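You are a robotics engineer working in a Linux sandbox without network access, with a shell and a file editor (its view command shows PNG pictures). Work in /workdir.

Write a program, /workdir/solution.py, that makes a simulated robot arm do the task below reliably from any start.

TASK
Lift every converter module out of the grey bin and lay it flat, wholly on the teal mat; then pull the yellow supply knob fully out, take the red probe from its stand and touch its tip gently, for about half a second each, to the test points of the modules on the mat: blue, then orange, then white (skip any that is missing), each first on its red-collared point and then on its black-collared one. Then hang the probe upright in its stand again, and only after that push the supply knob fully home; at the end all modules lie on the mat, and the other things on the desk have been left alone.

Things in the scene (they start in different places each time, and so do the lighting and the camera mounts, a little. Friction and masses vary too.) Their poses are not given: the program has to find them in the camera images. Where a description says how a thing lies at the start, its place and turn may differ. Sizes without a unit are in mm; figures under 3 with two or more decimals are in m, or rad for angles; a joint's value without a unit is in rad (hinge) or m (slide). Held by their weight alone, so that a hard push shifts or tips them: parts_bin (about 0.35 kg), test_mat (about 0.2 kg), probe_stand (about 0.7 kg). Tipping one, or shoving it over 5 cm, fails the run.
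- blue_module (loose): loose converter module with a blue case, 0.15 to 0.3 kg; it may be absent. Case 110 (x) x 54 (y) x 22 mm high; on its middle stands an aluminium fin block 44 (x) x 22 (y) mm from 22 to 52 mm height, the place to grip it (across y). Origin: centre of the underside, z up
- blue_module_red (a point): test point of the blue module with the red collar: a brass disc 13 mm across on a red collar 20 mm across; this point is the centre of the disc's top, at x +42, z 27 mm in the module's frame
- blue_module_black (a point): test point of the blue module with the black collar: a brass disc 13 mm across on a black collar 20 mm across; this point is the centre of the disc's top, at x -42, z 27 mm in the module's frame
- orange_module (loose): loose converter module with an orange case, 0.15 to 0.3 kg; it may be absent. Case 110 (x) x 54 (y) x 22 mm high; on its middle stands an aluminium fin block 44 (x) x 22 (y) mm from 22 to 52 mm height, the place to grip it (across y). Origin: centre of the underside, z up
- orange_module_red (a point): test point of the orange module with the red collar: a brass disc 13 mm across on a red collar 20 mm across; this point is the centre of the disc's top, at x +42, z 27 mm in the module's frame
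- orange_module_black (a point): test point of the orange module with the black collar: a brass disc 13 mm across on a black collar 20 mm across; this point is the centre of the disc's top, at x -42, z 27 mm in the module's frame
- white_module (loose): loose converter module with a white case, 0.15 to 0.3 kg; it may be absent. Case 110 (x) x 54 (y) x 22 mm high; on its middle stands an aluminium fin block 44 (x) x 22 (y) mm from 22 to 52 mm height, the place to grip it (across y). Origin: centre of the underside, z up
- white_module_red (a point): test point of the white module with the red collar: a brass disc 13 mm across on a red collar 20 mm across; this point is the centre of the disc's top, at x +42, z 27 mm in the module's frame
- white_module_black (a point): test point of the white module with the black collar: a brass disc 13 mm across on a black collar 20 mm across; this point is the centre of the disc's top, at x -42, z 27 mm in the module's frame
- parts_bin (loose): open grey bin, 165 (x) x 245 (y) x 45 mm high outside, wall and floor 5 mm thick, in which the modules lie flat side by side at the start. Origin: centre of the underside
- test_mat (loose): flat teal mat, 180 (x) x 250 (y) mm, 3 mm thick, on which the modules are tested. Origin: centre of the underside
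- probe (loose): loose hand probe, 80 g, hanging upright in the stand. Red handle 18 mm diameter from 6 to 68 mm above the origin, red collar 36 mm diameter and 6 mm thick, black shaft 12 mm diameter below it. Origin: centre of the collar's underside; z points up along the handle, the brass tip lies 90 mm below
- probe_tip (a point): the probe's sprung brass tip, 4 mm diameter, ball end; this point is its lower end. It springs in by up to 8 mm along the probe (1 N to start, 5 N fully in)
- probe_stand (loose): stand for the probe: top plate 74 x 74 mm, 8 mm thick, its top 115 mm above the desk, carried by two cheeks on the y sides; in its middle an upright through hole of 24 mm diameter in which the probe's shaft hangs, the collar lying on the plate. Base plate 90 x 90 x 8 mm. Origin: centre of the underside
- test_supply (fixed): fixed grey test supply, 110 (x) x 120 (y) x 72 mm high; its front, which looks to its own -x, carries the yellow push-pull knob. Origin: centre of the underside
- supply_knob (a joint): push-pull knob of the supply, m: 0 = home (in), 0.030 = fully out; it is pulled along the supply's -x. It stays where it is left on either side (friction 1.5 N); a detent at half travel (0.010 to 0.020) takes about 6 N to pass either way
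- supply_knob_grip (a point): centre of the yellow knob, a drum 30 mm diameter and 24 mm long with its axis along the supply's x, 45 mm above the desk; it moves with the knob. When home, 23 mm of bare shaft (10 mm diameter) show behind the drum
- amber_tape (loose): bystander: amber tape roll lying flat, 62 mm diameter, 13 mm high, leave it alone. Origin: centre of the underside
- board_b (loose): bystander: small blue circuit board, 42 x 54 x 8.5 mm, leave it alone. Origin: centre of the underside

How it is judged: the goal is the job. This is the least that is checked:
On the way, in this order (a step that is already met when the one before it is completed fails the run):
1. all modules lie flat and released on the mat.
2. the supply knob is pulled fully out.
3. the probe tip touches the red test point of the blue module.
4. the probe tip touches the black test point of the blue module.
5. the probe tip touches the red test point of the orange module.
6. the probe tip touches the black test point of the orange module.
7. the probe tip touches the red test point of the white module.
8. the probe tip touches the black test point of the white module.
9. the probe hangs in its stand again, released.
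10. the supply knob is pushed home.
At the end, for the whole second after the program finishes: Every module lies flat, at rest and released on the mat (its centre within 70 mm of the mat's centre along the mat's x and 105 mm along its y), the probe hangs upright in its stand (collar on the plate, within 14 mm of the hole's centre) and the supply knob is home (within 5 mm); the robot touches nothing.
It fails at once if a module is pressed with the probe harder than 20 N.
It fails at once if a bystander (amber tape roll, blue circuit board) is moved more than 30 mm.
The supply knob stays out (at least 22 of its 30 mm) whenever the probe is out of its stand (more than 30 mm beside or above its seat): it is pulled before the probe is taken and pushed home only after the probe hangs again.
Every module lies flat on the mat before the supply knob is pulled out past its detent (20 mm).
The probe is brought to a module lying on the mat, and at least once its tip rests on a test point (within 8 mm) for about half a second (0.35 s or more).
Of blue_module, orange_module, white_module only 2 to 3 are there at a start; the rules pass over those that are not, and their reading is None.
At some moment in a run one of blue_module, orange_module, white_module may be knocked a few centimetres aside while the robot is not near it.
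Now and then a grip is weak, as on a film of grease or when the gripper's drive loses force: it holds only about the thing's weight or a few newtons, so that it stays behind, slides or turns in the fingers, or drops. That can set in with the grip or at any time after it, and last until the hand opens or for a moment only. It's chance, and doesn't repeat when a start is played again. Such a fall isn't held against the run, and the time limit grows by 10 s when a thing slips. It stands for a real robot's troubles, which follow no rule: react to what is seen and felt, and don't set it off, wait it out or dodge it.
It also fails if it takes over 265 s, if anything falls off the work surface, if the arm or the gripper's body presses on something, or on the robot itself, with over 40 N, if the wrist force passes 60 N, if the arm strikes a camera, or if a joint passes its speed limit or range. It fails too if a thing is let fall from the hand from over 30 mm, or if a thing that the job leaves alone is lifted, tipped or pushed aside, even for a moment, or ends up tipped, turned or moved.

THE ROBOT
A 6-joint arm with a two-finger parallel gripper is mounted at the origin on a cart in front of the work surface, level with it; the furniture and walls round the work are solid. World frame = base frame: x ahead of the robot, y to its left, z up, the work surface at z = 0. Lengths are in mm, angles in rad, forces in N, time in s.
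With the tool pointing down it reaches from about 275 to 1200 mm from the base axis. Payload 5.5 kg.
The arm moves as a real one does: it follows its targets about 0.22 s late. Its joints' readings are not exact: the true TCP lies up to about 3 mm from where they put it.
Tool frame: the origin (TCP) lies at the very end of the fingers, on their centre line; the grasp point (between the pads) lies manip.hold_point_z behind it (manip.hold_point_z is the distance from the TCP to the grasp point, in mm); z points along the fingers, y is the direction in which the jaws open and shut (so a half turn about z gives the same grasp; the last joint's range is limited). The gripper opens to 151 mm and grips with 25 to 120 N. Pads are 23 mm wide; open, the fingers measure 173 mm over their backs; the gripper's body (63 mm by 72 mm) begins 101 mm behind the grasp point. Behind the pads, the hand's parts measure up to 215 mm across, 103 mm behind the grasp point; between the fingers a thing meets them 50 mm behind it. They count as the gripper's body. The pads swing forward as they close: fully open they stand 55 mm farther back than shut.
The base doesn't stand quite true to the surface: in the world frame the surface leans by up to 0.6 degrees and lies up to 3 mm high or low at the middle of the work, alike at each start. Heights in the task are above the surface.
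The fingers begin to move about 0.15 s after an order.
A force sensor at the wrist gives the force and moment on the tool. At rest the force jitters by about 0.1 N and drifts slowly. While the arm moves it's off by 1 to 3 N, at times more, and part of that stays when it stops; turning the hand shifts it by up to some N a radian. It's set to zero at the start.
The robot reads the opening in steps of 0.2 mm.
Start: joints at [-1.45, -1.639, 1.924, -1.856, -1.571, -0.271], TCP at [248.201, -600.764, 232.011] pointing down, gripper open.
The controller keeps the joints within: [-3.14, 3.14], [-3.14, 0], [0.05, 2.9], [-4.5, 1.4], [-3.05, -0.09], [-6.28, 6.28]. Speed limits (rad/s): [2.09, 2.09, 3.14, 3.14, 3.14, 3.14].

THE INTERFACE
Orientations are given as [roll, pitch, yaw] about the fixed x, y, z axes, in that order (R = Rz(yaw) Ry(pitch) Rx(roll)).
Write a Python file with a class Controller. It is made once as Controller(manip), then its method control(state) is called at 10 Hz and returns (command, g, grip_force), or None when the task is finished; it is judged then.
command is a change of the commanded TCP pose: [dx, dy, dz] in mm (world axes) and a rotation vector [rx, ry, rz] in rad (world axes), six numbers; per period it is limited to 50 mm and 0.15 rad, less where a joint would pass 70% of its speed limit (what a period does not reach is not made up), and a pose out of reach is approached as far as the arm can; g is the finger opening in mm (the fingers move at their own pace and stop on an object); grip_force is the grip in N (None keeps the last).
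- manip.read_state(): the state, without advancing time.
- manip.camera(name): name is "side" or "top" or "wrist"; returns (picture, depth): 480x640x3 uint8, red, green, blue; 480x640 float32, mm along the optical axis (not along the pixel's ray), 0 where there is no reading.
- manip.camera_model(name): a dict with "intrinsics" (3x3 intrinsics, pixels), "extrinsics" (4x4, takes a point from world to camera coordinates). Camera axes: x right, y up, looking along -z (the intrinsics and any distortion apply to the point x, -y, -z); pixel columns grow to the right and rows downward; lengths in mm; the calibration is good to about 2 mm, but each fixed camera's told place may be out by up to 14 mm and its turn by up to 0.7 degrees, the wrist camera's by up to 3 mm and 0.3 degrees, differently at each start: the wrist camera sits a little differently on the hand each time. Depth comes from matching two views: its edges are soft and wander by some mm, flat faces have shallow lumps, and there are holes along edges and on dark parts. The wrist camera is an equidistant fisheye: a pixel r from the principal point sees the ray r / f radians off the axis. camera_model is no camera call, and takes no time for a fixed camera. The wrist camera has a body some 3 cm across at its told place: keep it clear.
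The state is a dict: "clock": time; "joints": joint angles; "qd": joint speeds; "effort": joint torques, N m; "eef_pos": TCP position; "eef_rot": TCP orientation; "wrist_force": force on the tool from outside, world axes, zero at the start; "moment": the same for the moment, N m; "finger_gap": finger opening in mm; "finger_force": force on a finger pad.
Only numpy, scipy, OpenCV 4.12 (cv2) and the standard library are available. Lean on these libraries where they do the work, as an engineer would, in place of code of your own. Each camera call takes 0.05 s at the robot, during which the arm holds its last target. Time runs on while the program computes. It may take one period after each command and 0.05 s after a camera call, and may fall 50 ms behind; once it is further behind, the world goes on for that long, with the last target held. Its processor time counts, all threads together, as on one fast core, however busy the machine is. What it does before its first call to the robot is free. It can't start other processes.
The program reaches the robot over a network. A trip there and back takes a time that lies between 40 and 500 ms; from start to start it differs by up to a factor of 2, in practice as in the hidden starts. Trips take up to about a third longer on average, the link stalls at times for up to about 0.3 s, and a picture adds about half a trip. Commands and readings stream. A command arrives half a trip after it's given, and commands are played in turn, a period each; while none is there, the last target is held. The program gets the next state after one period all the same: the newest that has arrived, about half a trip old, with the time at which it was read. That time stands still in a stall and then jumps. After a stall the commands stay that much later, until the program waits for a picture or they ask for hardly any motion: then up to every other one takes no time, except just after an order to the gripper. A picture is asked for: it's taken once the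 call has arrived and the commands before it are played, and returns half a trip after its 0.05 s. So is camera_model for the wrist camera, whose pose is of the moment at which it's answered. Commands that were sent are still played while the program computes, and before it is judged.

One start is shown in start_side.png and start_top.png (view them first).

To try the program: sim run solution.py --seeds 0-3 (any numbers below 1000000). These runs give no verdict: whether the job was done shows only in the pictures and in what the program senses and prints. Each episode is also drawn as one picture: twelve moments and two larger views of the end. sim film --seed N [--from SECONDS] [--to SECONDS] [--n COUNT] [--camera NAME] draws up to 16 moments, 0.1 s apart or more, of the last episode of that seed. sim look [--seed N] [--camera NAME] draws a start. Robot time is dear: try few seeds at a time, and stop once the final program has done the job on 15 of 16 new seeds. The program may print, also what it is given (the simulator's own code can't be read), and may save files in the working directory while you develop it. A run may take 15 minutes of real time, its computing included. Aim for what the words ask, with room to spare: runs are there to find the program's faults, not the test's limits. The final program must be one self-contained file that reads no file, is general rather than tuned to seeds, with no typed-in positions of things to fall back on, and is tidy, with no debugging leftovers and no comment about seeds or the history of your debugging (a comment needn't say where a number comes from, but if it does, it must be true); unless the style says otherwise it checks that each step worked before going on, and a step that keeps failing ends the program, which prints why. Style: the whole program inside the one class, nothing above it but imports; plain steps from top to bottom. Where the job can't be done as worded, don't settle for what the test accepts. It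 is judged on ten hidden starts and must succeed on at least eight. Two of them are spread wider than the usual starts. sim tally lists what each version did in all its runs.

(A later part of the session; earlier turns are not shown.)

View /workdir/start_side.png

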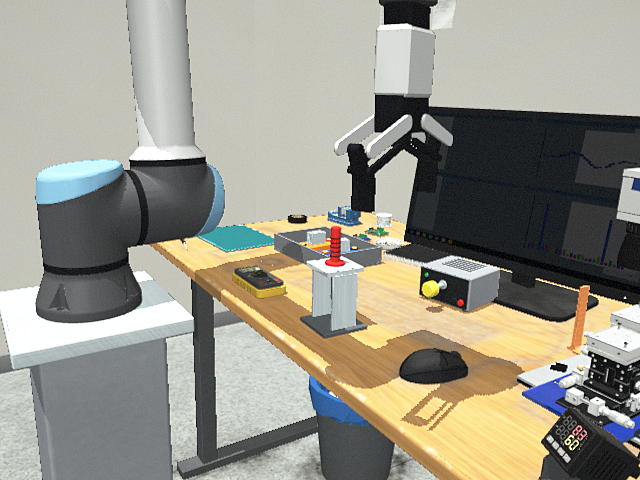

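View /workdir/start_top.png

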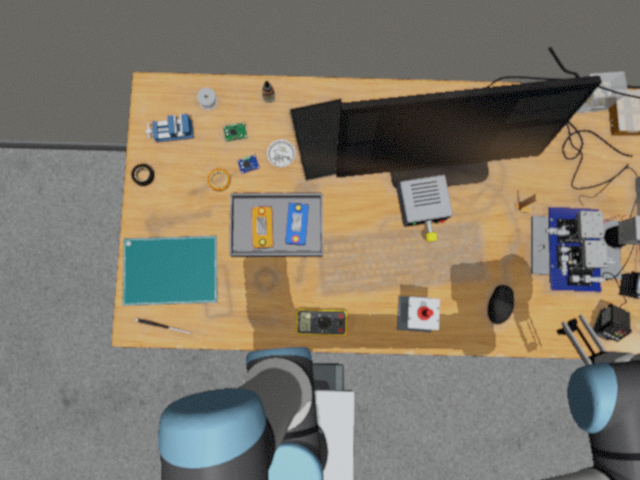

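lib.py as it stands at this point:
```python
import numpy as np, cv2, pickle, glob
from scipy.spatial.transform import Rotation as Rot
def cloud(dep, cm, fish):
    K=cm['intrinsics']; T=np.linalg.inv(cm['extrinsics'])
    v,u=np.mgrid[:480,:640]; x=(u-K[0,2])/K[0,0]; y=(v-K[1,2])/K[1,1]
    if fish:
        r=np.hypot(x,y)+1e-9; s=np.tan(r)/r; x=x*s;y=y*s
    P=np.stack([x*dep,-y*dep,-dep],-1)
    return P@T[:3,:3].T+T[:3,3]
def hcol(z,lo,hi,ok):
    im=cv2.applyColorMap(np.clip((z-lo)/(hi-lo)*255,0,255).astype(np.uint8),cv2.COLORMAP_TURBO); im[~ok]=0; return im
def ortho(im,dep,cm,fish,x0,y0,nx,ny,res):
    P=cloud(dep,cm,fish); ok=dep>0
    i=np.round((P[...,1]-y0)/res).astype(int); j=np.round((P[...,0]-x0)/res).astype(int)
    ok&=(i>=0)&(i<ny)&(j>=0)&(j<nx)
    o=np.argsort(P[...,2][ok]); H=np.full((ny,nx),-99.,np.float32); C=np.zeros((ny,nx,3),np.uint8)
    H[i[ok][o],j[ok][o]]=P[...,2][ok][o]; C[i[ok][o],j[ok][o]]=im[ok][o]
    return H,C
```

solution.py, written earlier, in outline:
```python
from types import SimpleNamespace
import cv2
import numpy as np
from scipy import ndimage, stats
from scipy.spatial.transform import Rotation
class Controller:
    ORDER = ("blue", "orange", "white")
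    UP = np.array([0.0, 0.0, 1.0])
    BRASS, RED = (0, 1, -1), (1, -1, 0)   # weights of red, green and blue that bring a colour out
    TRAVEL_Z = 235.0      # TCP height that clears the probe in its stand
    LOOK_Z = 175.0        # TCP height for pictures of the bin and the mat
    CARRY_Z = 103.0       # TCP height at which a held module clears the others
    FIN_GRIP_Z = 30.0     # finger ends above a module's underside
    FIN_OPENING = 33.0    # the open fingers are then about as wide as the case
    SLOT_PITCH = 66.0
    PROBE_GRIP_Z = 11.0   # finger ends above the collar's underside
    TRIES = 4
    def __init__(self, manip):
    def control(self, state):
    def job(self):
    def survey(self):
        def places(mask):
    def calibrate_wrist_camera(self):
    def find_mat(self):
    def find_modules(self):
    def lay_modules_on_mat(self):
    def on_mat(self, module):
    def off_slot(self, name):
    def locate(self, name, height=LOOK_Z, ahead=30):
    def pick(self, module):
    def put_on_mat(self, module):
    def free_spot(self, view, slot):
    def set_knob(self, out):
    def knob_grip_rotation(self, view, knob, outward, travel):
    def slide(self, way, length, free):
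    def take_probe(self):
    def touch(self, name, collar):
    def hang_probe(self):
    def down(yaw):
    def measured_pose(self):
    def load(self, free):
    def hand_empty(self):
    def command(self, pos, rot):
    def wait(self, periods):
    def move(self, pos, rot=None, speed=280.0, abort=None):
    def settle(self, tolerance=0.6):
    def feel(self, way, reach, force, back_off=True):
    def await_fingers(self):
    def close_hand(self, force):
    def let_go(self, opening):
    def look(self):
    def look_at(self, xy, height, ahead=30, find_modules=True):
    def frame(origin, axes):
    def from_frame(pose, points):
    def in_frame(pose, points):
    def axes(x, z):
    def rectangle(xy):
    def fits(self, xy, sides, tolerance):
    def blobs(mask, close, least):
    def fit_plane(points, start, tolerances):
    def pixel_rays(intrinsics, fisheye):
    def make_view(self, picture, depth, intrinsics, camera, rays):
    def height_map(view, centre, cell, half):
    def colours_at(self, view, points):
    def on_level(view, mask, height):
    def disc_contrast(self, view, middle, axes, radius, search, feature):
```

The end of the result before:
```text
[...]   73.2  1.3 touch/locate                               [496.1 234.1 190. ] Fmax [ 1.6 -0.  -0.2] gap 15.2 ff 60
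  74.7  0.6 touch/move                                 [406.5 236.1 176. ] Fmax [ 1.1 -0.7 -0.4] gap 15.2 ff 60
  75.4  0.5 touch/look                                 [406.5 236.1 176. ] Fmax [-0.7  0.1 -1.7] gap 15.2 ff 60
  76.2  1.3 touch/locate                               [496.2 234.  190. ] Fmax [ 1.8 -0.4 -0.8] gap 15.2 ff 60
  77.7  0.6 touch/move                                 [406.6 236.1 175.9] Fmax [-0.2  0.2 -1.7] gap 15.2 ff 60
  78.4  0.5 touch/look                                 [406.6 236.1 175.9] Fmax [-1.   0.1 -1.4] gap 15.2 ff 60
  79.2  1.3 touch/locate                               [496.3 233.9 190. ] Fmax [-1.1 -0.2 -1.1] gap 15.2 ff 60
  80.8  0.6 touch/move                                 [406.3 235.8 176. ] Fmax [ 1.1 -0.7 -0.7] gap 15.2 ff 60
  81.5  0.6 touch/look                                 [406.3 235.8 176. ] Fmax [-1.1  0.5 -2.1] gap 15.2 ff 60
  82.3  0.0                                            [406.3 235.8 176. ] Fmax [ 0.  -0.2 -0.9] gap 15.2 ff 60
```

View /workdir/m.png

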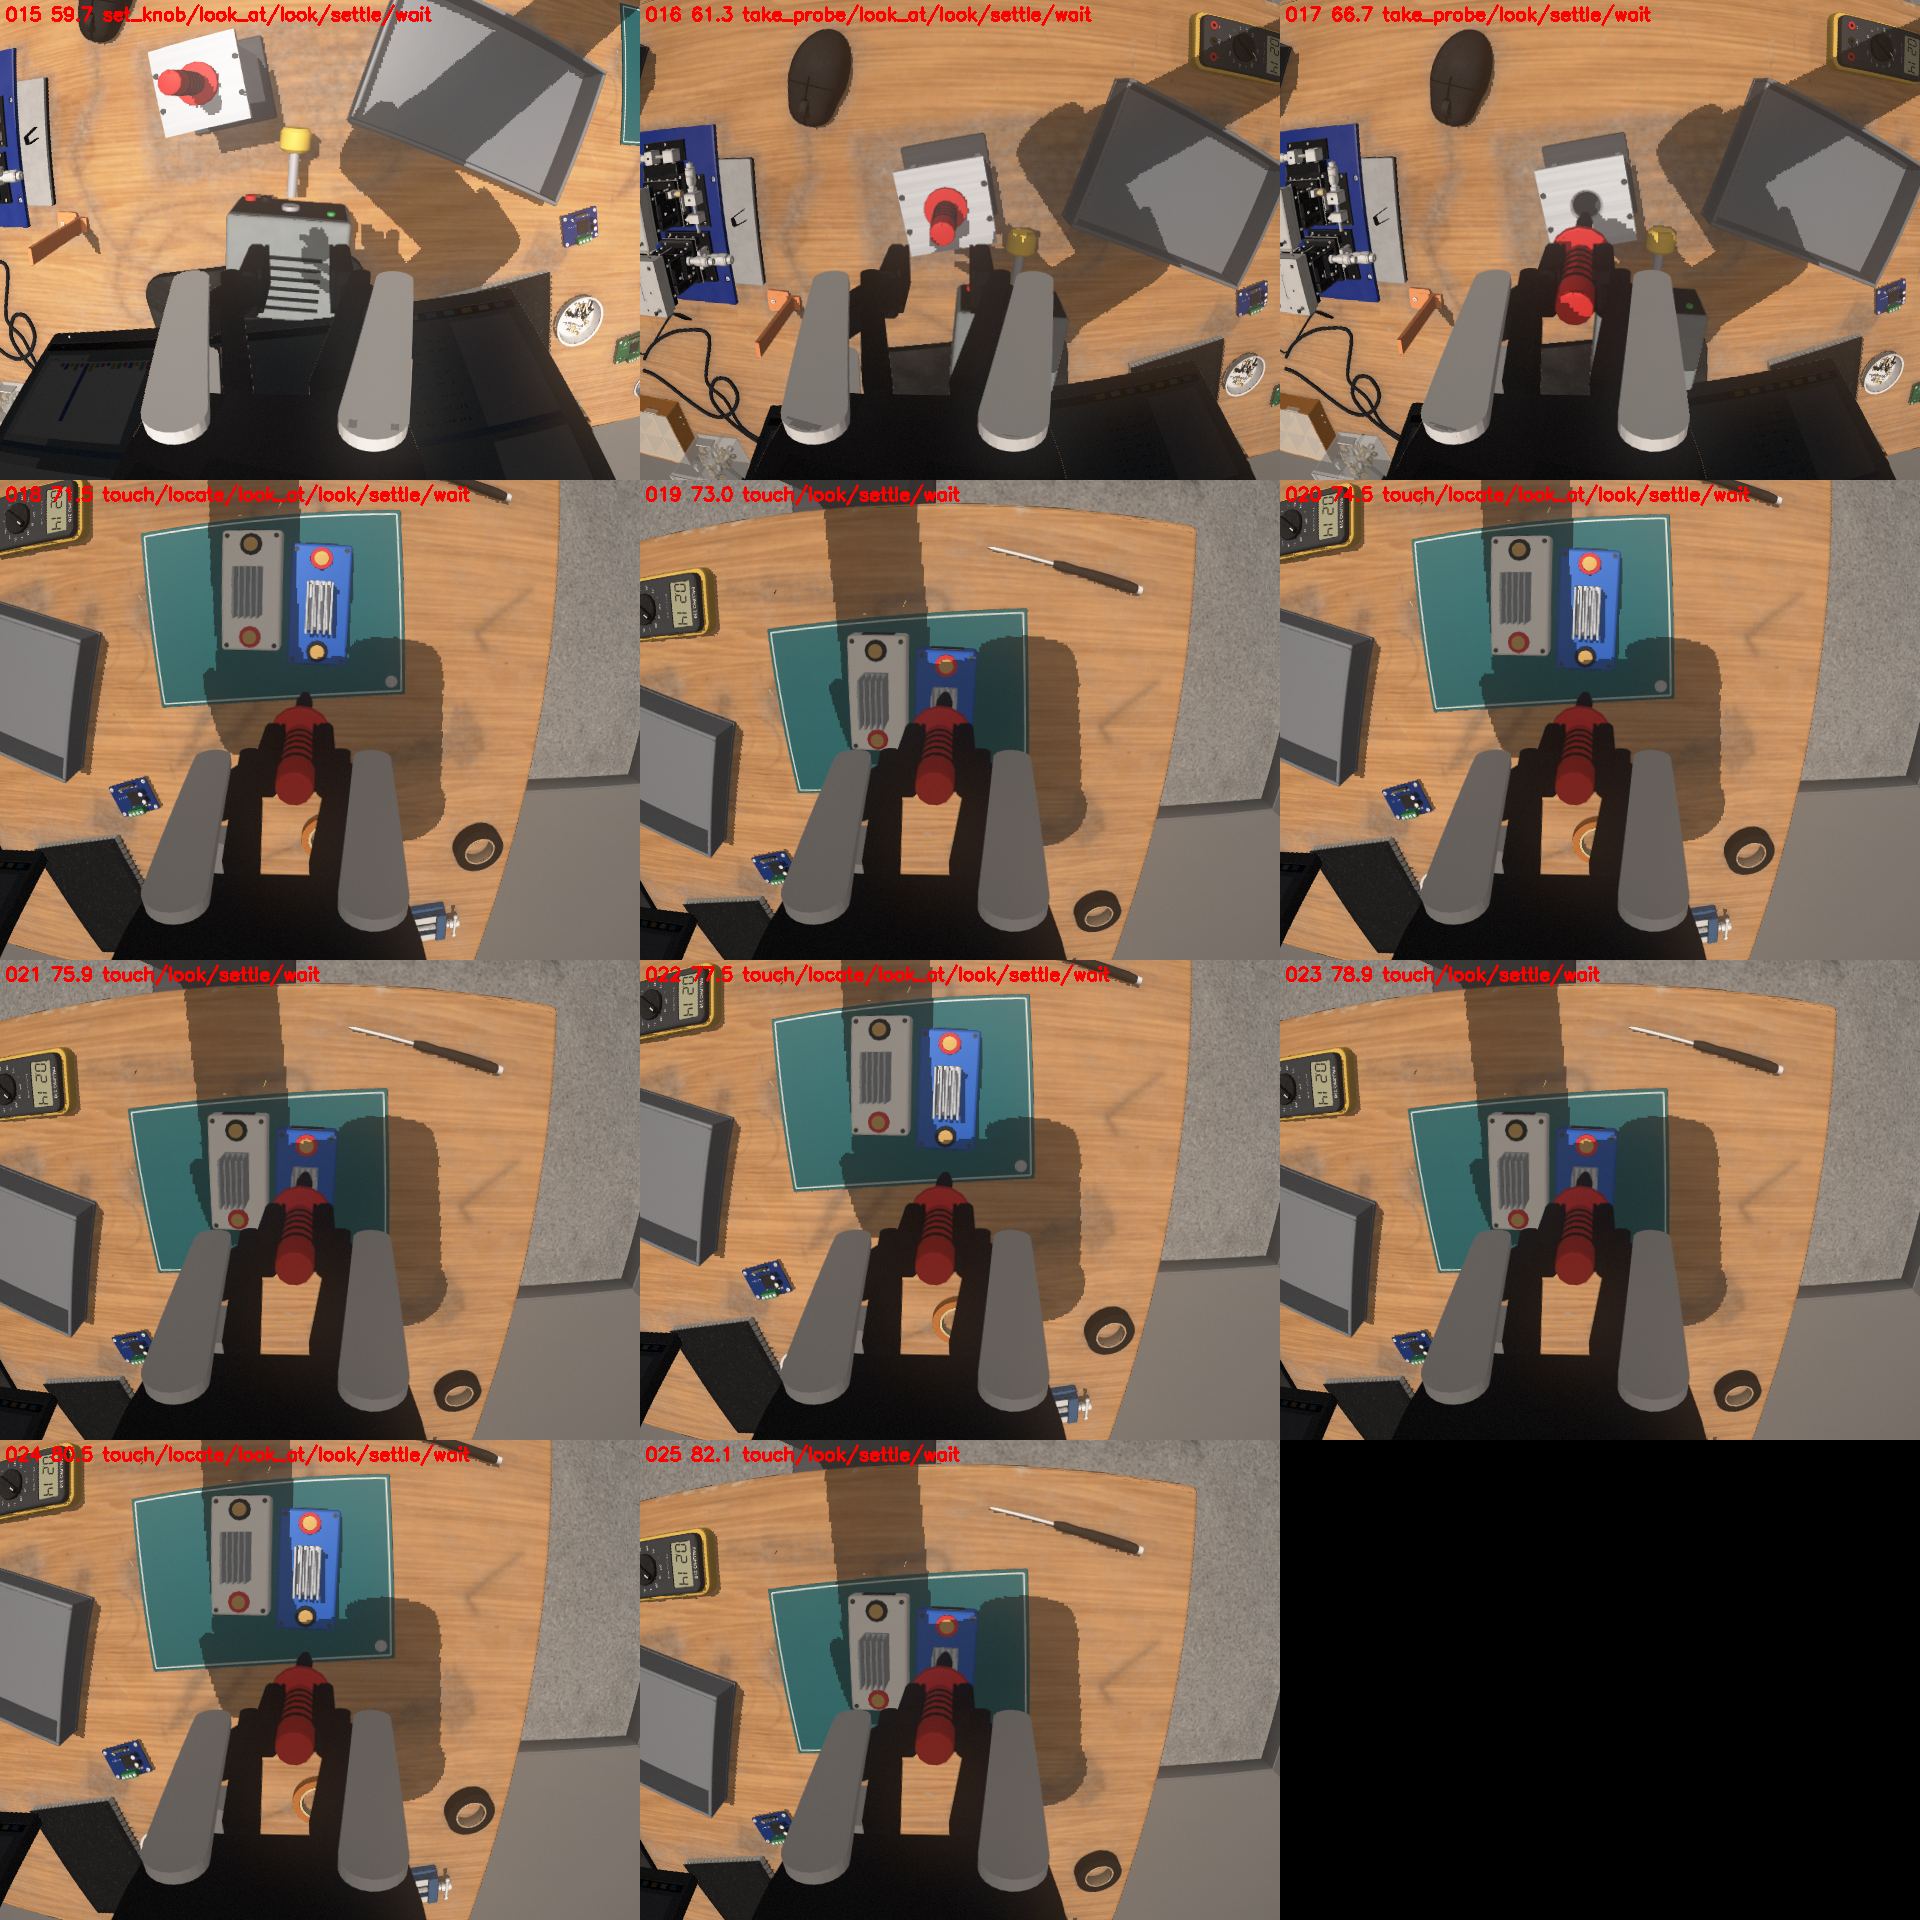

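```bash
cd /workdir; cat > rv.py <<'E'
from lib import *
from solution import Controller
np.set_printoptions(suppress=True,precision=2,linewidth=200)
RAYS={}
def load(f):
    d=pickle.load(open(f if isinstance(f,str) else 'd/v_%d_%03d.pkl'%f,'rb')); c=Controller(None); c.__dict__.update(pickle.loads(d['attrs']))
    fish=d['K'][0,0]<480
    if fish not in RAYS: RAYS[fish]=c.pixel_rays(d['K'],fish)
    v=c.make_view(d['picture'],d['depth']/10.,d['K'],d['cam'],RAYS[fish]); v.tool=d['tool']; v.w=d['w']; v.t=d['t']
    return c,v
E
python3 - <<'E'
from rv import *
c,v=load((21631,19)); print(c.mount)
for n,e in (('blue',42),('white',-42),('white',42)):
    p=c.modules[n].pose; pt=c.from_frame(p,[e,0,27])
    pl,con=c.disc_contrast(v,pt,p[:3,:3],6.5,9,c.BRASS); b=np.unravel_index(con.argmax(),con.shape); print(pl[b]-pt,con.max())
    print(c.colours_at(v,(pt+np.c_[np.zeros(13),np.arange(13),np.zeros(13)])[None])[0].T)
E
python3 an.py 53106 46.8 49.8;python3 an.py 53106 54 56.4; python3 an.py 21631 51.7 57.5;  python3 an.py 53106 88.5 90.8
```

```text
[[   0.      0.94    0.33   90.88]
 [   1.     -0.      0.     12.81]
 [   0.      0.33   -0.94 -224.04]
 [   0.      0.      0.      1.  ]]
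[-4.58 -1.24  0.04] 0.12053277
[[115. 116. 115. 115. 115. 115. 118. 119. 115.  79.  41.  41.  41.]
 [ 90.  90.  90.  90.  89.  80.  53.  41.  41.  49.  58.  60.  60.]
 [ 57.  57.  57.  58.  57.  54.  46.  42.  43.  76.  98. 100. 100.]]
[-0.54 -0.98  0.  ] 0.09099729
[[117. 116. 116. 116. 116.  97.  45.  38.  38.  64. 128. 143. 143.]
 [ 93.  91.  91.  91.  91.  78.  41.  37.  36.  60. 122. 136. 136.]
 [ 58.  57.  57.  56.  57.  50.  35.  35.  36.  57. 114. 127. 128.]]
[-0.54 -0.98  0.  ] 0.09464706
[[116. 115. 115. 115. 115. 112. 117. 119. 117. 122. 140. 142. 142.]
 [ 92.  91.  89.  89.  89.  74.  46.  38.  41.  77. 130. 135. 135.]
 [ 56.  54.  53.  54.  54.  48.  38.  35.  38.  73. 122. 126. 126.]]
46.84 odules_on_mat/pick/look/wait [594.5 -74.3  83.7] [0.2 0.  0.5] [ 0.2  0.3 -0.1] 33.0 0.0 [-0.  -0.2  0.1]
47.06 lay_modules_on_mat/pick/move [594.5 -74.3  83. ] [ 0.  -0.   0.8] [ 0.3  0.2 -0.1] 33.0 0.0 [-0.1 -0.1  0. ]
47.17 lay_modules_on_mat/pick/move [594.5 -74.3  80.9] [ 0.  -0.   2.8] [ 0.4  0.2 -0. ] 33.0 0.0 [-0.  -0.1  0.2]
47.27 lay_modules_on_mat/pick/move [594.4 -74.3  77.6] [ 0.1 -0.   5.9] [0.3 0.1 0.2] 33.0 0.0 [ 0.1 -0.1  0.1]
47.37 lay_modules_on_mat/pick/move [594.4 -74.2  73.3] [ 0.1 -0.   9.6] [0.3 0.1 0.1] 33.0 0.0 [-0.1 -0.1 -0. ]
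47.47 lay_modules_on_mat/pick/move [594.4 -74.2  68.2] [ 0.1 -0.1 13.1] [0.4 0.3 0. ] 33.0 0.0 [ 0.1 -0.1  0.1]
47.56 lay_modules_on_mat/pick/move [594.3 -74.2  62.6] [ 0.2 -0.1 16.4] [ 0.5  0.1 -0. ] 33.0 0.0 [ 0.  -0.1  0. ]
47.66 lay_modules_on_mat/pick/move [594.3 -74.2  56.8] [ 0.2 -0.1 18.6] [ 1.   0.5 -0.1] 33.0 0.0 [-0.  -0.1  0.1]
47.77 lay_modules_on_mat/pick/move [594.2 -74.2  51.2] [ 0.2 -0.1 19.5] [ 0.4 -0.   0.3] 33.0 0.0 [-0.1 -0.2  0.1]
47.86 lay_modules_on_mat/pick/move [594.2 -74.2  46. ] [ 0.2 -0.1 20.1] [ 0.2 -0.1  0.2] 33.0 0.0 [-0.   0.   0.1]
47.97 lay_modules_on_mat/pick/move [594.2 -74.2  41.7] [ 0.2 -0.1 18.6] [0.2 0.  0.3] 33.0 0.0 [ 0.1 -0.1  0.2]
48.07 lay_modules_on_mat/pick/move [594.2 -74.2  38.4] [ 0.2 -0.1 16.4] [0.2 0.5 0.1] 33.0 0.0 [ 0.  -0.1 -0. ]
48.17 lay_modules_on_mat/pick/move [594.1 -74.2  36.4] [ 0.1 -0.  13.3] [ 0.4  0.5 -0.3] 33.0 0.0 [-0.1 -0.1  0.1]
48.27 lay_modules_on_mat/pick/move [594.1 -74.2  35.7] [ 0.1 -0.   9.3] [ 0.5 -0.1 -0.4] 33.0 0.0 [-0.1 -0.1  0.1]
48.36 ules_on_mat/pick/settle/wait [594.1 -74.2  35.7] [ 0.  -0.   5.9] [-0.1  0.2 -0.2] 33.0 0.0 [ 0.  -0.2  0.1]
48.46 ules_on_mat/pick/settle/wait [594.1 -74.2  35.7] [-0.   0.   3.1] [ 0.3  0.5 -0.4] 33.0 0.0 [-0.  -0.1  0.1]
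48.57 ules_on_mat/pick/settle/wait [594.1 -74.2  35.7] [-0.   0.   1.3] [ 0.5  0.7 -0.2] 33.0 0.0 [ 0.  -0.1  0.2]
48.66 lose_hand/await_fingers/wait [594.1 -74.2  35.7] [-0.   0.   0.6] [ 0.4  0.4 -0.2] 33.0 0.0 [-0.  -0.   0.2]
48.77 lose_hand/await_fingers/wait [594.1 -74.2  35.7] [-0.   0.   0.2] [ 0.3  0.4 -0.3] 33.0 0.0 [0.1 0.  0.2]
48.87 lose_hand/await_fingers/wait [594.1 -74.2  35.7] [-0.   0.   0.1] [ 0.3  0.4 -0.3] 33.0 0.0 [-0.  -0.1  0.1]
48.96 lose_hand/await_fingers/wait [594.1 -74.2  35.7] [ 0.  -0.1  0.1] [-15.5   6.4  35.3] 20.5 32.7 [23.4 56.5  0.1]
49.07 lose_hand/await_fingers/wait [594.1 -74.2  35.7] [ 0.5 -0.2  0.6] [-1.7  1.2  9.6] 19.0 61.2 [3.6 7.7 0.3]
49.17 lose_hand/await_fingers/wait [594.1 -74.2  35.7] [ 0.5 -0.2  0.6] [-1.8  1.2  9.7] 19.0 61.2 [3.7 8.  0.2]
49.23 lay_modules_on_mat/pick/move [594.1 -74.2  37.7] [ 0.5 -0.2 -1.4] [-1.8  1.1  9.8] 19.0 61.2 [3.7 8.  0.2]
49.23 lay_modules_on_mat/pick/move [594.1 -74.2  43.6] [ 0.5 -0.2 -7.3] [-1.8  1.1  9.8] 19.0 61.2 [3.7 8.  0.2]
49.23 lay_modules_on_mat/pick/move [594.1 -74.2  52.5] [  0.5  -0.2 -16.2] [-1.8  1.1  9.8] 19.0 61.2 [3.7 8.  0.2]
49.56 lay_modules_on_mat/pick/move [594.1 -74.2  63.5] [  0.5  -0.2 -27.2] [-1.6  1.1  9.5] 19.0 61.2 [3.6 7.6 0.2]
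49.67 lay_modules_on_mat/pick/move [594.1 -74.2  75.2] [  0.2  -0.1 -38.8] [ 0.   0.1 -1.9] 19.0 60.3 [-0.2 -0.2  0.1]
49.77 lay_modules_on_mat/pick/move [594.1 -74.2  86.2] [ -0.3   0.1 -48.1] [ 0.3  0.3 -2.5] 19.0 60.4 [ 0.1 -0.1  0.1]
54.08 dules_on_mat/put_on_mat/move [437.5 260.7  46.6] [ 0.1 -0.2 34.3] [-0.2  0.5 -1.3] 18.8 60.4 [-0.   0.4  0.2]
54.17 dules_on_mat/put_on_mat/move [437.5 260.7  41.1] [ 0.1 -0.1 29.9] [ 0.6  0.1 -2.3] 18.8 60.4 [0.  0.3 0. ]
54.27 dules_on_mat/put_on_mat/move [437.5 260.7  39.1] [ 0. -0. 22.] [ 0.6  0.4 -2.6] 18.8 60.4 [0.  0.2 0.2]
54.37 n_mat/put_on_mat/settle/wait [437.5 260.7  39.1] [-0.1 -0.  13.9] [ 0.9  0.7 -1.8] 18.8 60.4 [0.2 0.4 0.1]
54.48 n_mat/put_on_mat/settle/wait [437.5 260.7  39.1] [-0.2 -0.1  6.8] [ 0.1  0.4 -1.7] 18.8 60.4 [0.  0.2 0.1]
54.58 n_mat/put_on_mat/settle/wait [437.5 260.7  39.1] [-0.3 -0.1  3. ] [ 0.4  0.5 -2.1] 18.8 60.4 [-0.1  0.3  0.1]
54.67 n_mat/put_on_mat/settle/wait [437.5 260.7  39.1] [-0.2 -0.1  1.2] [ 0.1  0.4 -2.1] 18.8 60.4 [-0.   0.3 -0.1]
54.77 dules_on_mat/put_on_mat/feel [437.5 260.7  38.7] [-0.2 -0.   0.8] [ 0.1  0.1 -1.9] 18.8 60.4 [0.1 0.3 0.3]
54.87 dules_on_mat/put_on_mat/feel [437.5 260.7  38.3] [-0.2 -0.   0.9] [ 0.3  0.3 -1.8] 18.8 60.4 [ 0.1  0.2 -0. ]
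54.97 dules_on_mat/put_on_mat/feel [437.5 260.7  37.9] [-0.2 -0.   1.1] [ 0.3  0.1 -1.6] 18.8 60.4 [ 0.2  0.2 -0. ]
55.08 dules_on_mat/put_on_mat/feel [437.5 260.7  37.5] [-0.2 -0.   1.2] [ 0.  -0.1 -1.8] 18.8 60.4 [-0.   0.2  0.2]
55.17 dules_on_mat/put_on_mat/feel [437.5 260.7  37.1] [-0.2 -0.   1.2] [ 0.2  0.4 -1.7] 18.8 60.4 [0.1 0.3 0.2]
55.27 dules_on_mat/put_on_mat/feel [437.5 260.7  36.7] [-0.2 -0.   1.3] [ 0.1  0.4 -2. ] 18.8 60.4 [ 0.1  0.3 -0. ]
55.37 dules_on_mat/put_on_mat/feel [437.5 260.7  36.3] [-0.2 -0.   1.3] [ 0.3  0.4 -1.7] 18.8 60.4 [-0.   0.3  0.1]
55.47 dules_on_mat/put_on_mat/feel [437.5 260.7  35.9] [-0.2 -0.   1.3] [ 0.2  0.4 -1.7] 18.8 60.4 [ 0.   0.3 -0. ]
55.57 dules_on_mat/put_on_mat/feel [437.5 260.7  35.5] [-0.2 -0.   1.3] [ 0.2  0.4 -1.8] 18.8 60.4 [-0.1  0.4  0.1]
55.67 dules_on_mat/put_on_mat/feel [437.5 260.7  35.1] [-0.2 -0.   1.3] [ 0.2  0.3 -1.3] 18.8 60.4 [-0.2  0.3  0.2]
55.77 dules_on_mat/put_on_mat/feel [437.5 260.7  34.7] [-0.  -0.   1.5] [ 0.3 -0.1  1.2] 19.0 60.8 [-1.8  1.5  0.3]
55.87 dules_on_mat/put_on_mat/feel [437.5 260.7  36. ] [ 0.2 -0.   0. ] [-0.5 -0.8  5. ] 19.0 61.3 [-4.2  5.2  0.1]
55.98 at/let_go/await_fingers/wait [437.5 260.7  36. ] [ 0.5  0.1 -0.1] [-3.8 -1.  14.7] 19.0 62.7 [-5.6 18.9  0.2]
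56.08 at/let_go/await_fingers/wait [437.5 260.7  36. ] [ 0.6  0.1 -0.1] [-2.  -0.8 10.5] 19.0 62.1 [-3.9 11.5  0.2]
56.17 at/let_go/await_fingers/wait [437.5 260.7  36. ] [0.5 0.1 0. ] [1.  0.2 4.3] 19.0 61.2 [-0.3 -0.6  0.2]
56.27 n_mat/put_on_mat/let_go/move [437.5 260.7  40.3] [ 0.   0.  -4.4] [ 0.   0.3 -0. ] 32.3 0.0 [-0.   0.4  0.1]
56.37 n_mat/put_on_mat/let_go/move [437.5 260.7  51.5] [  0.   -0.  -15.6] [ 0.2  0.2 -0.1] 33.0 0.0 [-0.1  0.2  0.1]
51.78 set_knob/settle/wait         [ 583.7 -333.1   35.4] [0.1 0.  0.9] [ 0.   0.2 -0.2] 44.0 0.0 [-0.6 -6.2  0.1]
51.88 lose_hand/await_fingers/wait [ 583.7 -333.1   35.4] [0.1 0.  0.4] [ 0.   0.2 -0.1] 44.0 0.0 [-0.5 -6.3  0.1]
51.98 lose_hand/await_fingers/wait [ 583.7 -333.1   35.4] [0.  0.  0.2] [ 0.1  0.  -0.1] 44.0 0.0 [-0.5 -6.2  0.1]
52.08 lose_hand/await_fingers/wait [ 583.7 -333.1   35.4] [0.  0.  0.1] [-0.  -0.1 -0. ] 44.0 0.0 [-0.6 -6.2 -0. ]
52.18 lose_hand/await_fingers/wait [ 583.7 -333.1   35.4] [-0.   0.1  0. ] [-1.  11.3  8.2] 31.1 6.1 [46.5  2.9 -8.5]
52.28 lose_hand/await_fingers/wait [ 583.7 -333.1   35.4] [0.4 0.8 0.4] [ 0.2 12.5 14. ] 27.6 39.0 [49.1  3.9 -9.1]
52.38 lose_hand/await_fingers/wait [ 583.7 -333.1   35.4] [0.4 0.8 0.4] [ 0.  12.4 14. ] 27.6 39.0 [48.7  4.4 -9. ]
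52.48 set_knob/slide/move          [ 583.6 -333.1   35.4] [0.5 0.8 0.4] [-0.  12.3 14. ] 27.6 39.0 [48.6  4.4 -9. ]
52.58 set_knob/slide/move          [ 583.2 -333.1   35.4] [0.9 0.8 0.4] [ 0.  12.3 14. ] 27.6 39.0 [48.5  4.3 -9. ]
52.68 set_knob/slide/move          [ 582.5 -333.    35.4] [1.6 0.7 0.4] [ 0.3 12.2 13.8] 27.6 39.0 [48.5  3.3 -8.9]
52.78 set_knob/slide/move          [ 581.6 -332.9   35.4] [2.5 0.6 0.4] [ 1.4 12.2 13. ] 27.6 39.0 [47.9 -2.  -8.9]
52.88 set_knob/slide/move          [ 580.5 -332.8   35.4] [3.5 0.5 0.4] [ 2.4 11.8 12.4] 27.6 39.1 [47.4 -6.5 -8.9]
52.98 set_knob/slide/move          [ 579.1 -332.7   35.4] [4.4 0.5 0.4] [ 2.5 12.  12.3] 27.6 39.1 [47.2 -6.6 -8.9]
53.08 set_knob/slide/move          [ 577.6 -332.6   35.4] [5.2 0.4 0.4] [ 2.5 12.  12.3] 27.6 39.1 [47.  -6.6 -8.8]
53.18 set_knob/slide/move          [ 575.9 -332.4   35.4] [5.9 0.3 0.4] [ 2.7 11.9 12.3] 27.6 39.1 [46.8 -6.5 -8.9]
53.28 set_knob/slide/move          [ 574.1 -332.2   35.4] [6.5 0.2 0.4] [ 2.2 11.8 12.6] 27.6 39.1 [46.6 -6.6 -8.8]
53.38 set_knob/slide/move          [ 572.2 -332.1   35.4] [7.1 0.1 0.4] [ 2.7 11.7 12.4] 27.6 39.1 [46.2 -6.6 -8.7]
53.48 set_knob/slide/move          [ 570.3 -331.9   35.4] [7.4 0.1 0.4] [ 2.6 11.5 12.7] 27.6 39.1 [45.9 -6.4 -8.5]
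53.58 set_knob/slide/move          [ 568.4 -331.7   35.4] [7.7 0.1 0.4] [ 2.4 11.4 12.7] 27.6 39.1 [45.6 -6.4 -8.5]
53.68 set_knob/slide/move          [ 566.5 -331.5   35.4] [ 8.3 -0.   0.5] [11.3 10.9  8.2] 27.6 39.3 [ 42.7 -42.5  -8.4]
53.77 set_knob/slide/move          [ 564.7 -331.4   35.4] [ 8.5 -0.1  0.5] [ 8.1 11.1  9.2] 27.6 39.5 [ 42.7 -29.1  -8.2]
53.88 set_knob/slide/move          [ 563.  -331.2   35.4] [ 7.8 -0.   0.5] [ 4.8 11.  11.5] 27.6 39.7 [ 43.5 -14.8  -8.1]
53.98 set_knob/slide/move          [ 561.5 -331.1   35.4] [7.3 0.  0.5] [ 2.6 11.3 13. ] 27.6 39.7 [43.6 -6.4 -8.1]
54.08 set_knob/slide/move          [ 560.1 -331.    35.4] [6.8 0.  0.5] [ 2.  10.9 14.2] 27.6 39.9 [43.5 -3.6 -7.9]
54.18 set_knob/slide/move          [ 559.  -330.8   35.4] [6.2 0.1 0.5] [ 2.6 11.1 13.4] 27.6 39.8 [43.2 -5.5 -8. ]
54.28 set_knob/slide/move          [ 558.1 -330.8   35.4] [5.5 0.1 0.5] [ 2.4 11.  13.3] 27.6 39.8 [42.6 -5.5 -8. ]
54.38 set_knob/slide/move          [ 557.4 -330.7   35.4] [4.7 0.2 0.5] [ 2.6 10.6 13.8] 27.6 39.8 [42.4 -5.3 -7.9]
54.48 set_knob/slide/move          [ 557.  -330.7   35.4] [3.8 0.2 0.5] [ 2.5 10.6 13.6] 27.6 39.8 [42.1 -5.2 -7.8]
54.58 set_knob/slide/move          [ 556.9 -330.6   35.4] [2.8 0.3 0.5] [ 2.5 10.4 13.7] 27.6 39.8 [41.8 -4.9 -7.7]
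54.68 set_knob/slide/settle/wait   [ 556.9 -330.6   35.4] [2.  0.4 0.6] [ 2.5 10.3 13.3] 27.6 39.8 [41.7 -4.9 -7.8]
54.78 set_knob/slide/settle/wait   [ 556.9 -330.6   35.4] [1.4 0.4 0.5] [ 2.3 10.3 13.7] 27.6 39.9 [41.6 -4.8 -7.7]
54.88 set_knob/slide/settle/wait   [ 556.9 -330.6   35.4] [1.  0.5 0.5] [ 2.4 10.4 13.8] 27.6 39.9 [41.5 -4.8 -7.5]
54.98 set_knob/slide/settle/wait   [ 556.9 -330.6   35.4] [0.8 0.5 0.5] [ 2.5 10.5 13.7] 27.6 39.9 [41.6 -4.6 -7.6]
55.08 set_knob/slide/settle/wait   [ 556.9 -330.6   35.4] [0.7 0.5 0.6] [ 2.6 10.5 13.8] 27.6 39.9 [41.6 -4.7 -7.7]
55.18 set_knob/slide/settle/wait   [ 556.9 -330.6   35.4] [0.7 0.5 0.6] [ 2.4 10.5 13.8] 27.6 39.9 [41.5 -4.8 -7.7]
55.28 set_knob/slide/settle/wait   [ 556.9 -330.6   35.4] [0.7 0.5 0.6] [ 2.4 10.5 13.8] 27.6 39.9 [41.5 -4.8 -7.5]
55.38 set_knob/slide/settle/wait   [ 556.9 -330.6   35.4] [0.7 0.5 0.5] [ 2.5 10.5 13.8] 27.6 39.9 [41.6 -4.7 -7.6]
55.48 set_knob/slide/settle/wait   [ 556.9 -330.6   35.4] [0.7 0.5 0.5] [ 2.4 10.5 13.8] 27.6 39.9 [41.6 -4.5 -7.6]
55.58 set_knob/slide/settle/wait   [ 556.9 -330.6   35.4] [0.7 0.5 0.6] [ 2.4 10.5 13.8] 27.6 39.9 [41.6 -4.7 -7.7]
55.68 set_knob/slide/settle/wait   [ 556.9 -330.6   35.4] [0.7 0.5 0.5] [ 2.5 10.6 13.8] 27.6 39.9 [41.5 -4.6 -7.7]
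55.78 set_knob/slide/settle/wait   [ 556.9 -330.6   35.4] [0.7 0.5 0.5] [ 2.4 10.4 13.7] 27.6 39.9 [41.6 -4.6 -7.6]
55.88 set_knob/slide/settle/wait   [ 556.9 -330.6   35.4] [0.7 0.5 0.5] [ 2.5 10.5 13.8] 27.6 39.9 [41.5 -4.6 -7.7]
55.98 set_knob/slide/settle/wait   [ 556.9 -330.6   35.4] [0.7 0.5 0.6] [ 2.4 10.5 13.8] 27.6 39.9 [41.5 -4.7 -7.6]
56.08 set_knob/slide/settle/wait   [ 556.9 -330.6   35.4] [0.7 0.5 0.5] [ 2.4 10.5 13.7] 27.6 39.9 [41.6 -4.7 -7.7]
56.18 set_knob/slide/feel          [ 556.5 -330.6   35.4] [1.1 0.4 0.6] [ 2.5 10.5 13.8] 27.6 39.9 [41.4 -4.7 -7.8]
56.27 set_knob/slide/feel          [ 556.1 -330.6   35.4] [1.5 0.4 0.5] [ 2.4 10.4 13.9] 27.6 39.9 [41.6 -4.6 -7.7]
56.38 set_knob/slide/feel          [ 555.7 -330.5   35.4] [1.8 0.4 0.5] [ 2.6 10.6 13.9] 27.6 39.9 [41.5 -4.7 -7.7]
56.48 set_knob/slide/feel          [ 555.5 -330.5   35.4] [1.8 0.4 0.6] [ 2.5 10.4 13.7] 27.6 39.9 [41.5 -4.8 -7.7]
56.58 set_knob/slide/feel          [ 555.2 -330.5   35.4] [1.8 0.4 0.6] [ 2.5 10.2 14. ] 27.6 39.9 [41.5 -4.8 -7.7]
56.68 set_knob/slide/feel          [ 554.8 -330.5   35.4] [1.8 0.4 0.6] [ 2.4 10.3 13.9] 27.6 39.9 [41.2 -4.7 -7.8]
56.78 set_knob/slide/feel          [ 554.5 -330.4   35.4] [1.8 0.4 0.6] [ 2.4 10.2 13.8] 27.6 39.9 [41.3 -4.7 -7.6]
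56.85 set_knob/slide/feel          [ 554.3 -330.4   35.4] [1.8 0.4 0.6] [ 2.4 10.4 14.1] 27.6 39.9 [41.2 -4.7 -7.5]
56.98 set_knob/slide/feel          [ 554.2 -330.4   35.4] [1.8 0.4 0.6] [ 5.8 10.  11.7] 27.6 39.7 [ 39.5 -19.7  -7.6]
57.08 set_knob/slide/feel          [ 554.1 -330.4   35.4] [1.8 0.4 0.6] [8.4 9.7 9.9] 27.6 39.6 [ 38.7 -30.4  -7.5]
57.17 set_knob/slide/feel          [ 555.9 -330.6   35.4] [0.  0.5 0.6] [10.2  9.5  8.7] 27.6 39.5 [ 37.7 -38.6  -7.5]
57.28 set_knob/await_fingers/wait  [ 555.9 -330.6   35.4] [0.  0.5 0.6] [12.   9.3  7.5] 27.6 39.4 [ 36.7 -46.2  -7.3]
57.38 set_knob/await_fingers/wait  [ 555.9 -330.6   35.4] [0.1 0.6 0.6] [10.   9.6  8.5] 27.6 39.5 [ 37.8 -37.7  -7.5]
57.48 set_knob/await_fingers/wait  [ 555.9 -330.6   35.4] [0.2 0.6 0.6] [ 4.6 10.9 12.8] 27.6 39.8 [ 42.  -13.7  -7.9]
88.57 touch/feel                   [497.  386.4 136.1] [ 0.  -0.   0.7] [ 0.4  0.  -1. ] 15.2 59.7 [0.  0.2 0.1]
88.66 touch/feel                   [497.  386.4 135.7] [-0.  -0.   0.9] [ 0.3  0.2 -0.9] 15.2 59.7 [-0.1  0.2  0.2]
88.77 touch/feel                   [497.  386.4 135.3] [-0.  -0.   1.1] [ 0.2  0.3 -0.7] 15.2 59.7 [0.1 0.2 0.1]
88.86 touch/feel                   [497.  386.4 134.9] [-0.1 -0.   1.3] [ 0.1  0.1 -0.9] 15.2 59.7 [-0.1  0.2  0. ]
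88.97 touch/feel                   [497.  386.4 134.5] [-0.  -0.   1.3] [ 0.3  0.3 -0.9] 15.2 59.7 [-0.1  0.1 -0.1]
89.07 touch/feel                   [497.  386.4 134.1] [-0.1 -0.   1.3] [ 0.2  0.3 -0.7] 15.2 59.7 [-0.   0.2  0. ]
89.17 touch/feel                   [497.  386.4 133.7] [-0.1 -0.   1.3] [ 0.3  0.2 -0.7] 15.2 59.7 [-0.1  0.2  0. ]
89.27 touch/feel                   [497.  386.4 133.3] [-0.1 -0.   1.3] [ 0.2  0.2 -0.8] 15.2 59.7 [0.  0.2 0.1]
89.37 touch/feel                   [497.  386.4 132.9] [-0.1 -0.   1.3] [ 0.2  0.3 -0.7] 15.2 59.7 [ 0.   0.3 -0. ]
89.46 touch/feel                   [497.  386.4 132.5] [-0.1 -0.   1.4] [ 0.3  0.3 -0.7] 15.2 59.7 [0.  0.2 0.2]
89.57 touch/feel                   [497.  386.4 132.1] [-0.1 -0.   1.3] [ 0.3  0.1 -0.7] 15.2 59.7 [0.  0.2 0.2]
89.67 touch/feel                   [497.  386.4 131.7] [-0.1 -0.   1.3] [ 0.4  0.2 -0.8] 15.2 59.7 [-0.1  0.2  0.1]
89.77 touch/feel                   [497.  386.4 131.3] [-0.1 -0.   1.4] [ 0.3  0.2 -0.4] 15.2 59.8 [-0.1  0.4  0.1]
89.86 touch/feel                   [497.  386.4 130.9] [0.  0.  1.5] [0.1 0.1 0.3] 15.2 59.9 [-0.5  0.8  0. ]
89.96 touch/feel                   [497.  386.4 130.5] [0.  0.  1.5] [0.2 0.3 0.4] 15.2 59.9 [-0.4  1.1  0.1]
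90.07 touch/wait                   [497.  386.4 130.5] [0.  0.  1.1] [0.1 0.2 0.6] 15.2 59.9 [-0.7  1.1 -0. ]
90.16 touch/wait                   [497.  386.4 130.5] [0.  0.  0.7] [0.1 0.1 0.9] 15.2 59.9 [-0.6  1.1  0.1]
90.26 touch/wait                   [497.  386.4 130.5] [0.  0.  0.4] [-0.   0.2  0.9] 15.2 59.9 [-0.7  1.2  0.1]
90.33 touch/wait                   [497.  386.4 130.5] [0.  0.  0.3] [0.1 0.1 1.3] 15.2 59.9 [-0.7  1.1  0.1]
90.33 touch/move                   [497.  386.4 134.7] [ 0.   0.  -3.9] [0.1 0.1 1.3] 15.2 59.9 [-0.7  1.1  0.1]
90.57 touch/move                   [497.  386.4 145.7] [  0.1   0.  -15.1] [-0.   0.1  1.1] 15.2 60.0 [-0.9  1.3  0.1]
90.67 touch/move                   [497.  386.4 159.3] [ -0.   -0.  -28.4] [-0.2  0.1  0.7] 15.2 60.0 [-0.2  1.1  0.1]
90.76 touch/move                   [497.  386.4 170.3] [ -0.1  -0.  -37.3] [-0.   0.2 -1.7] 15.2 59.8 [-0.1  0.3  0.1]
```

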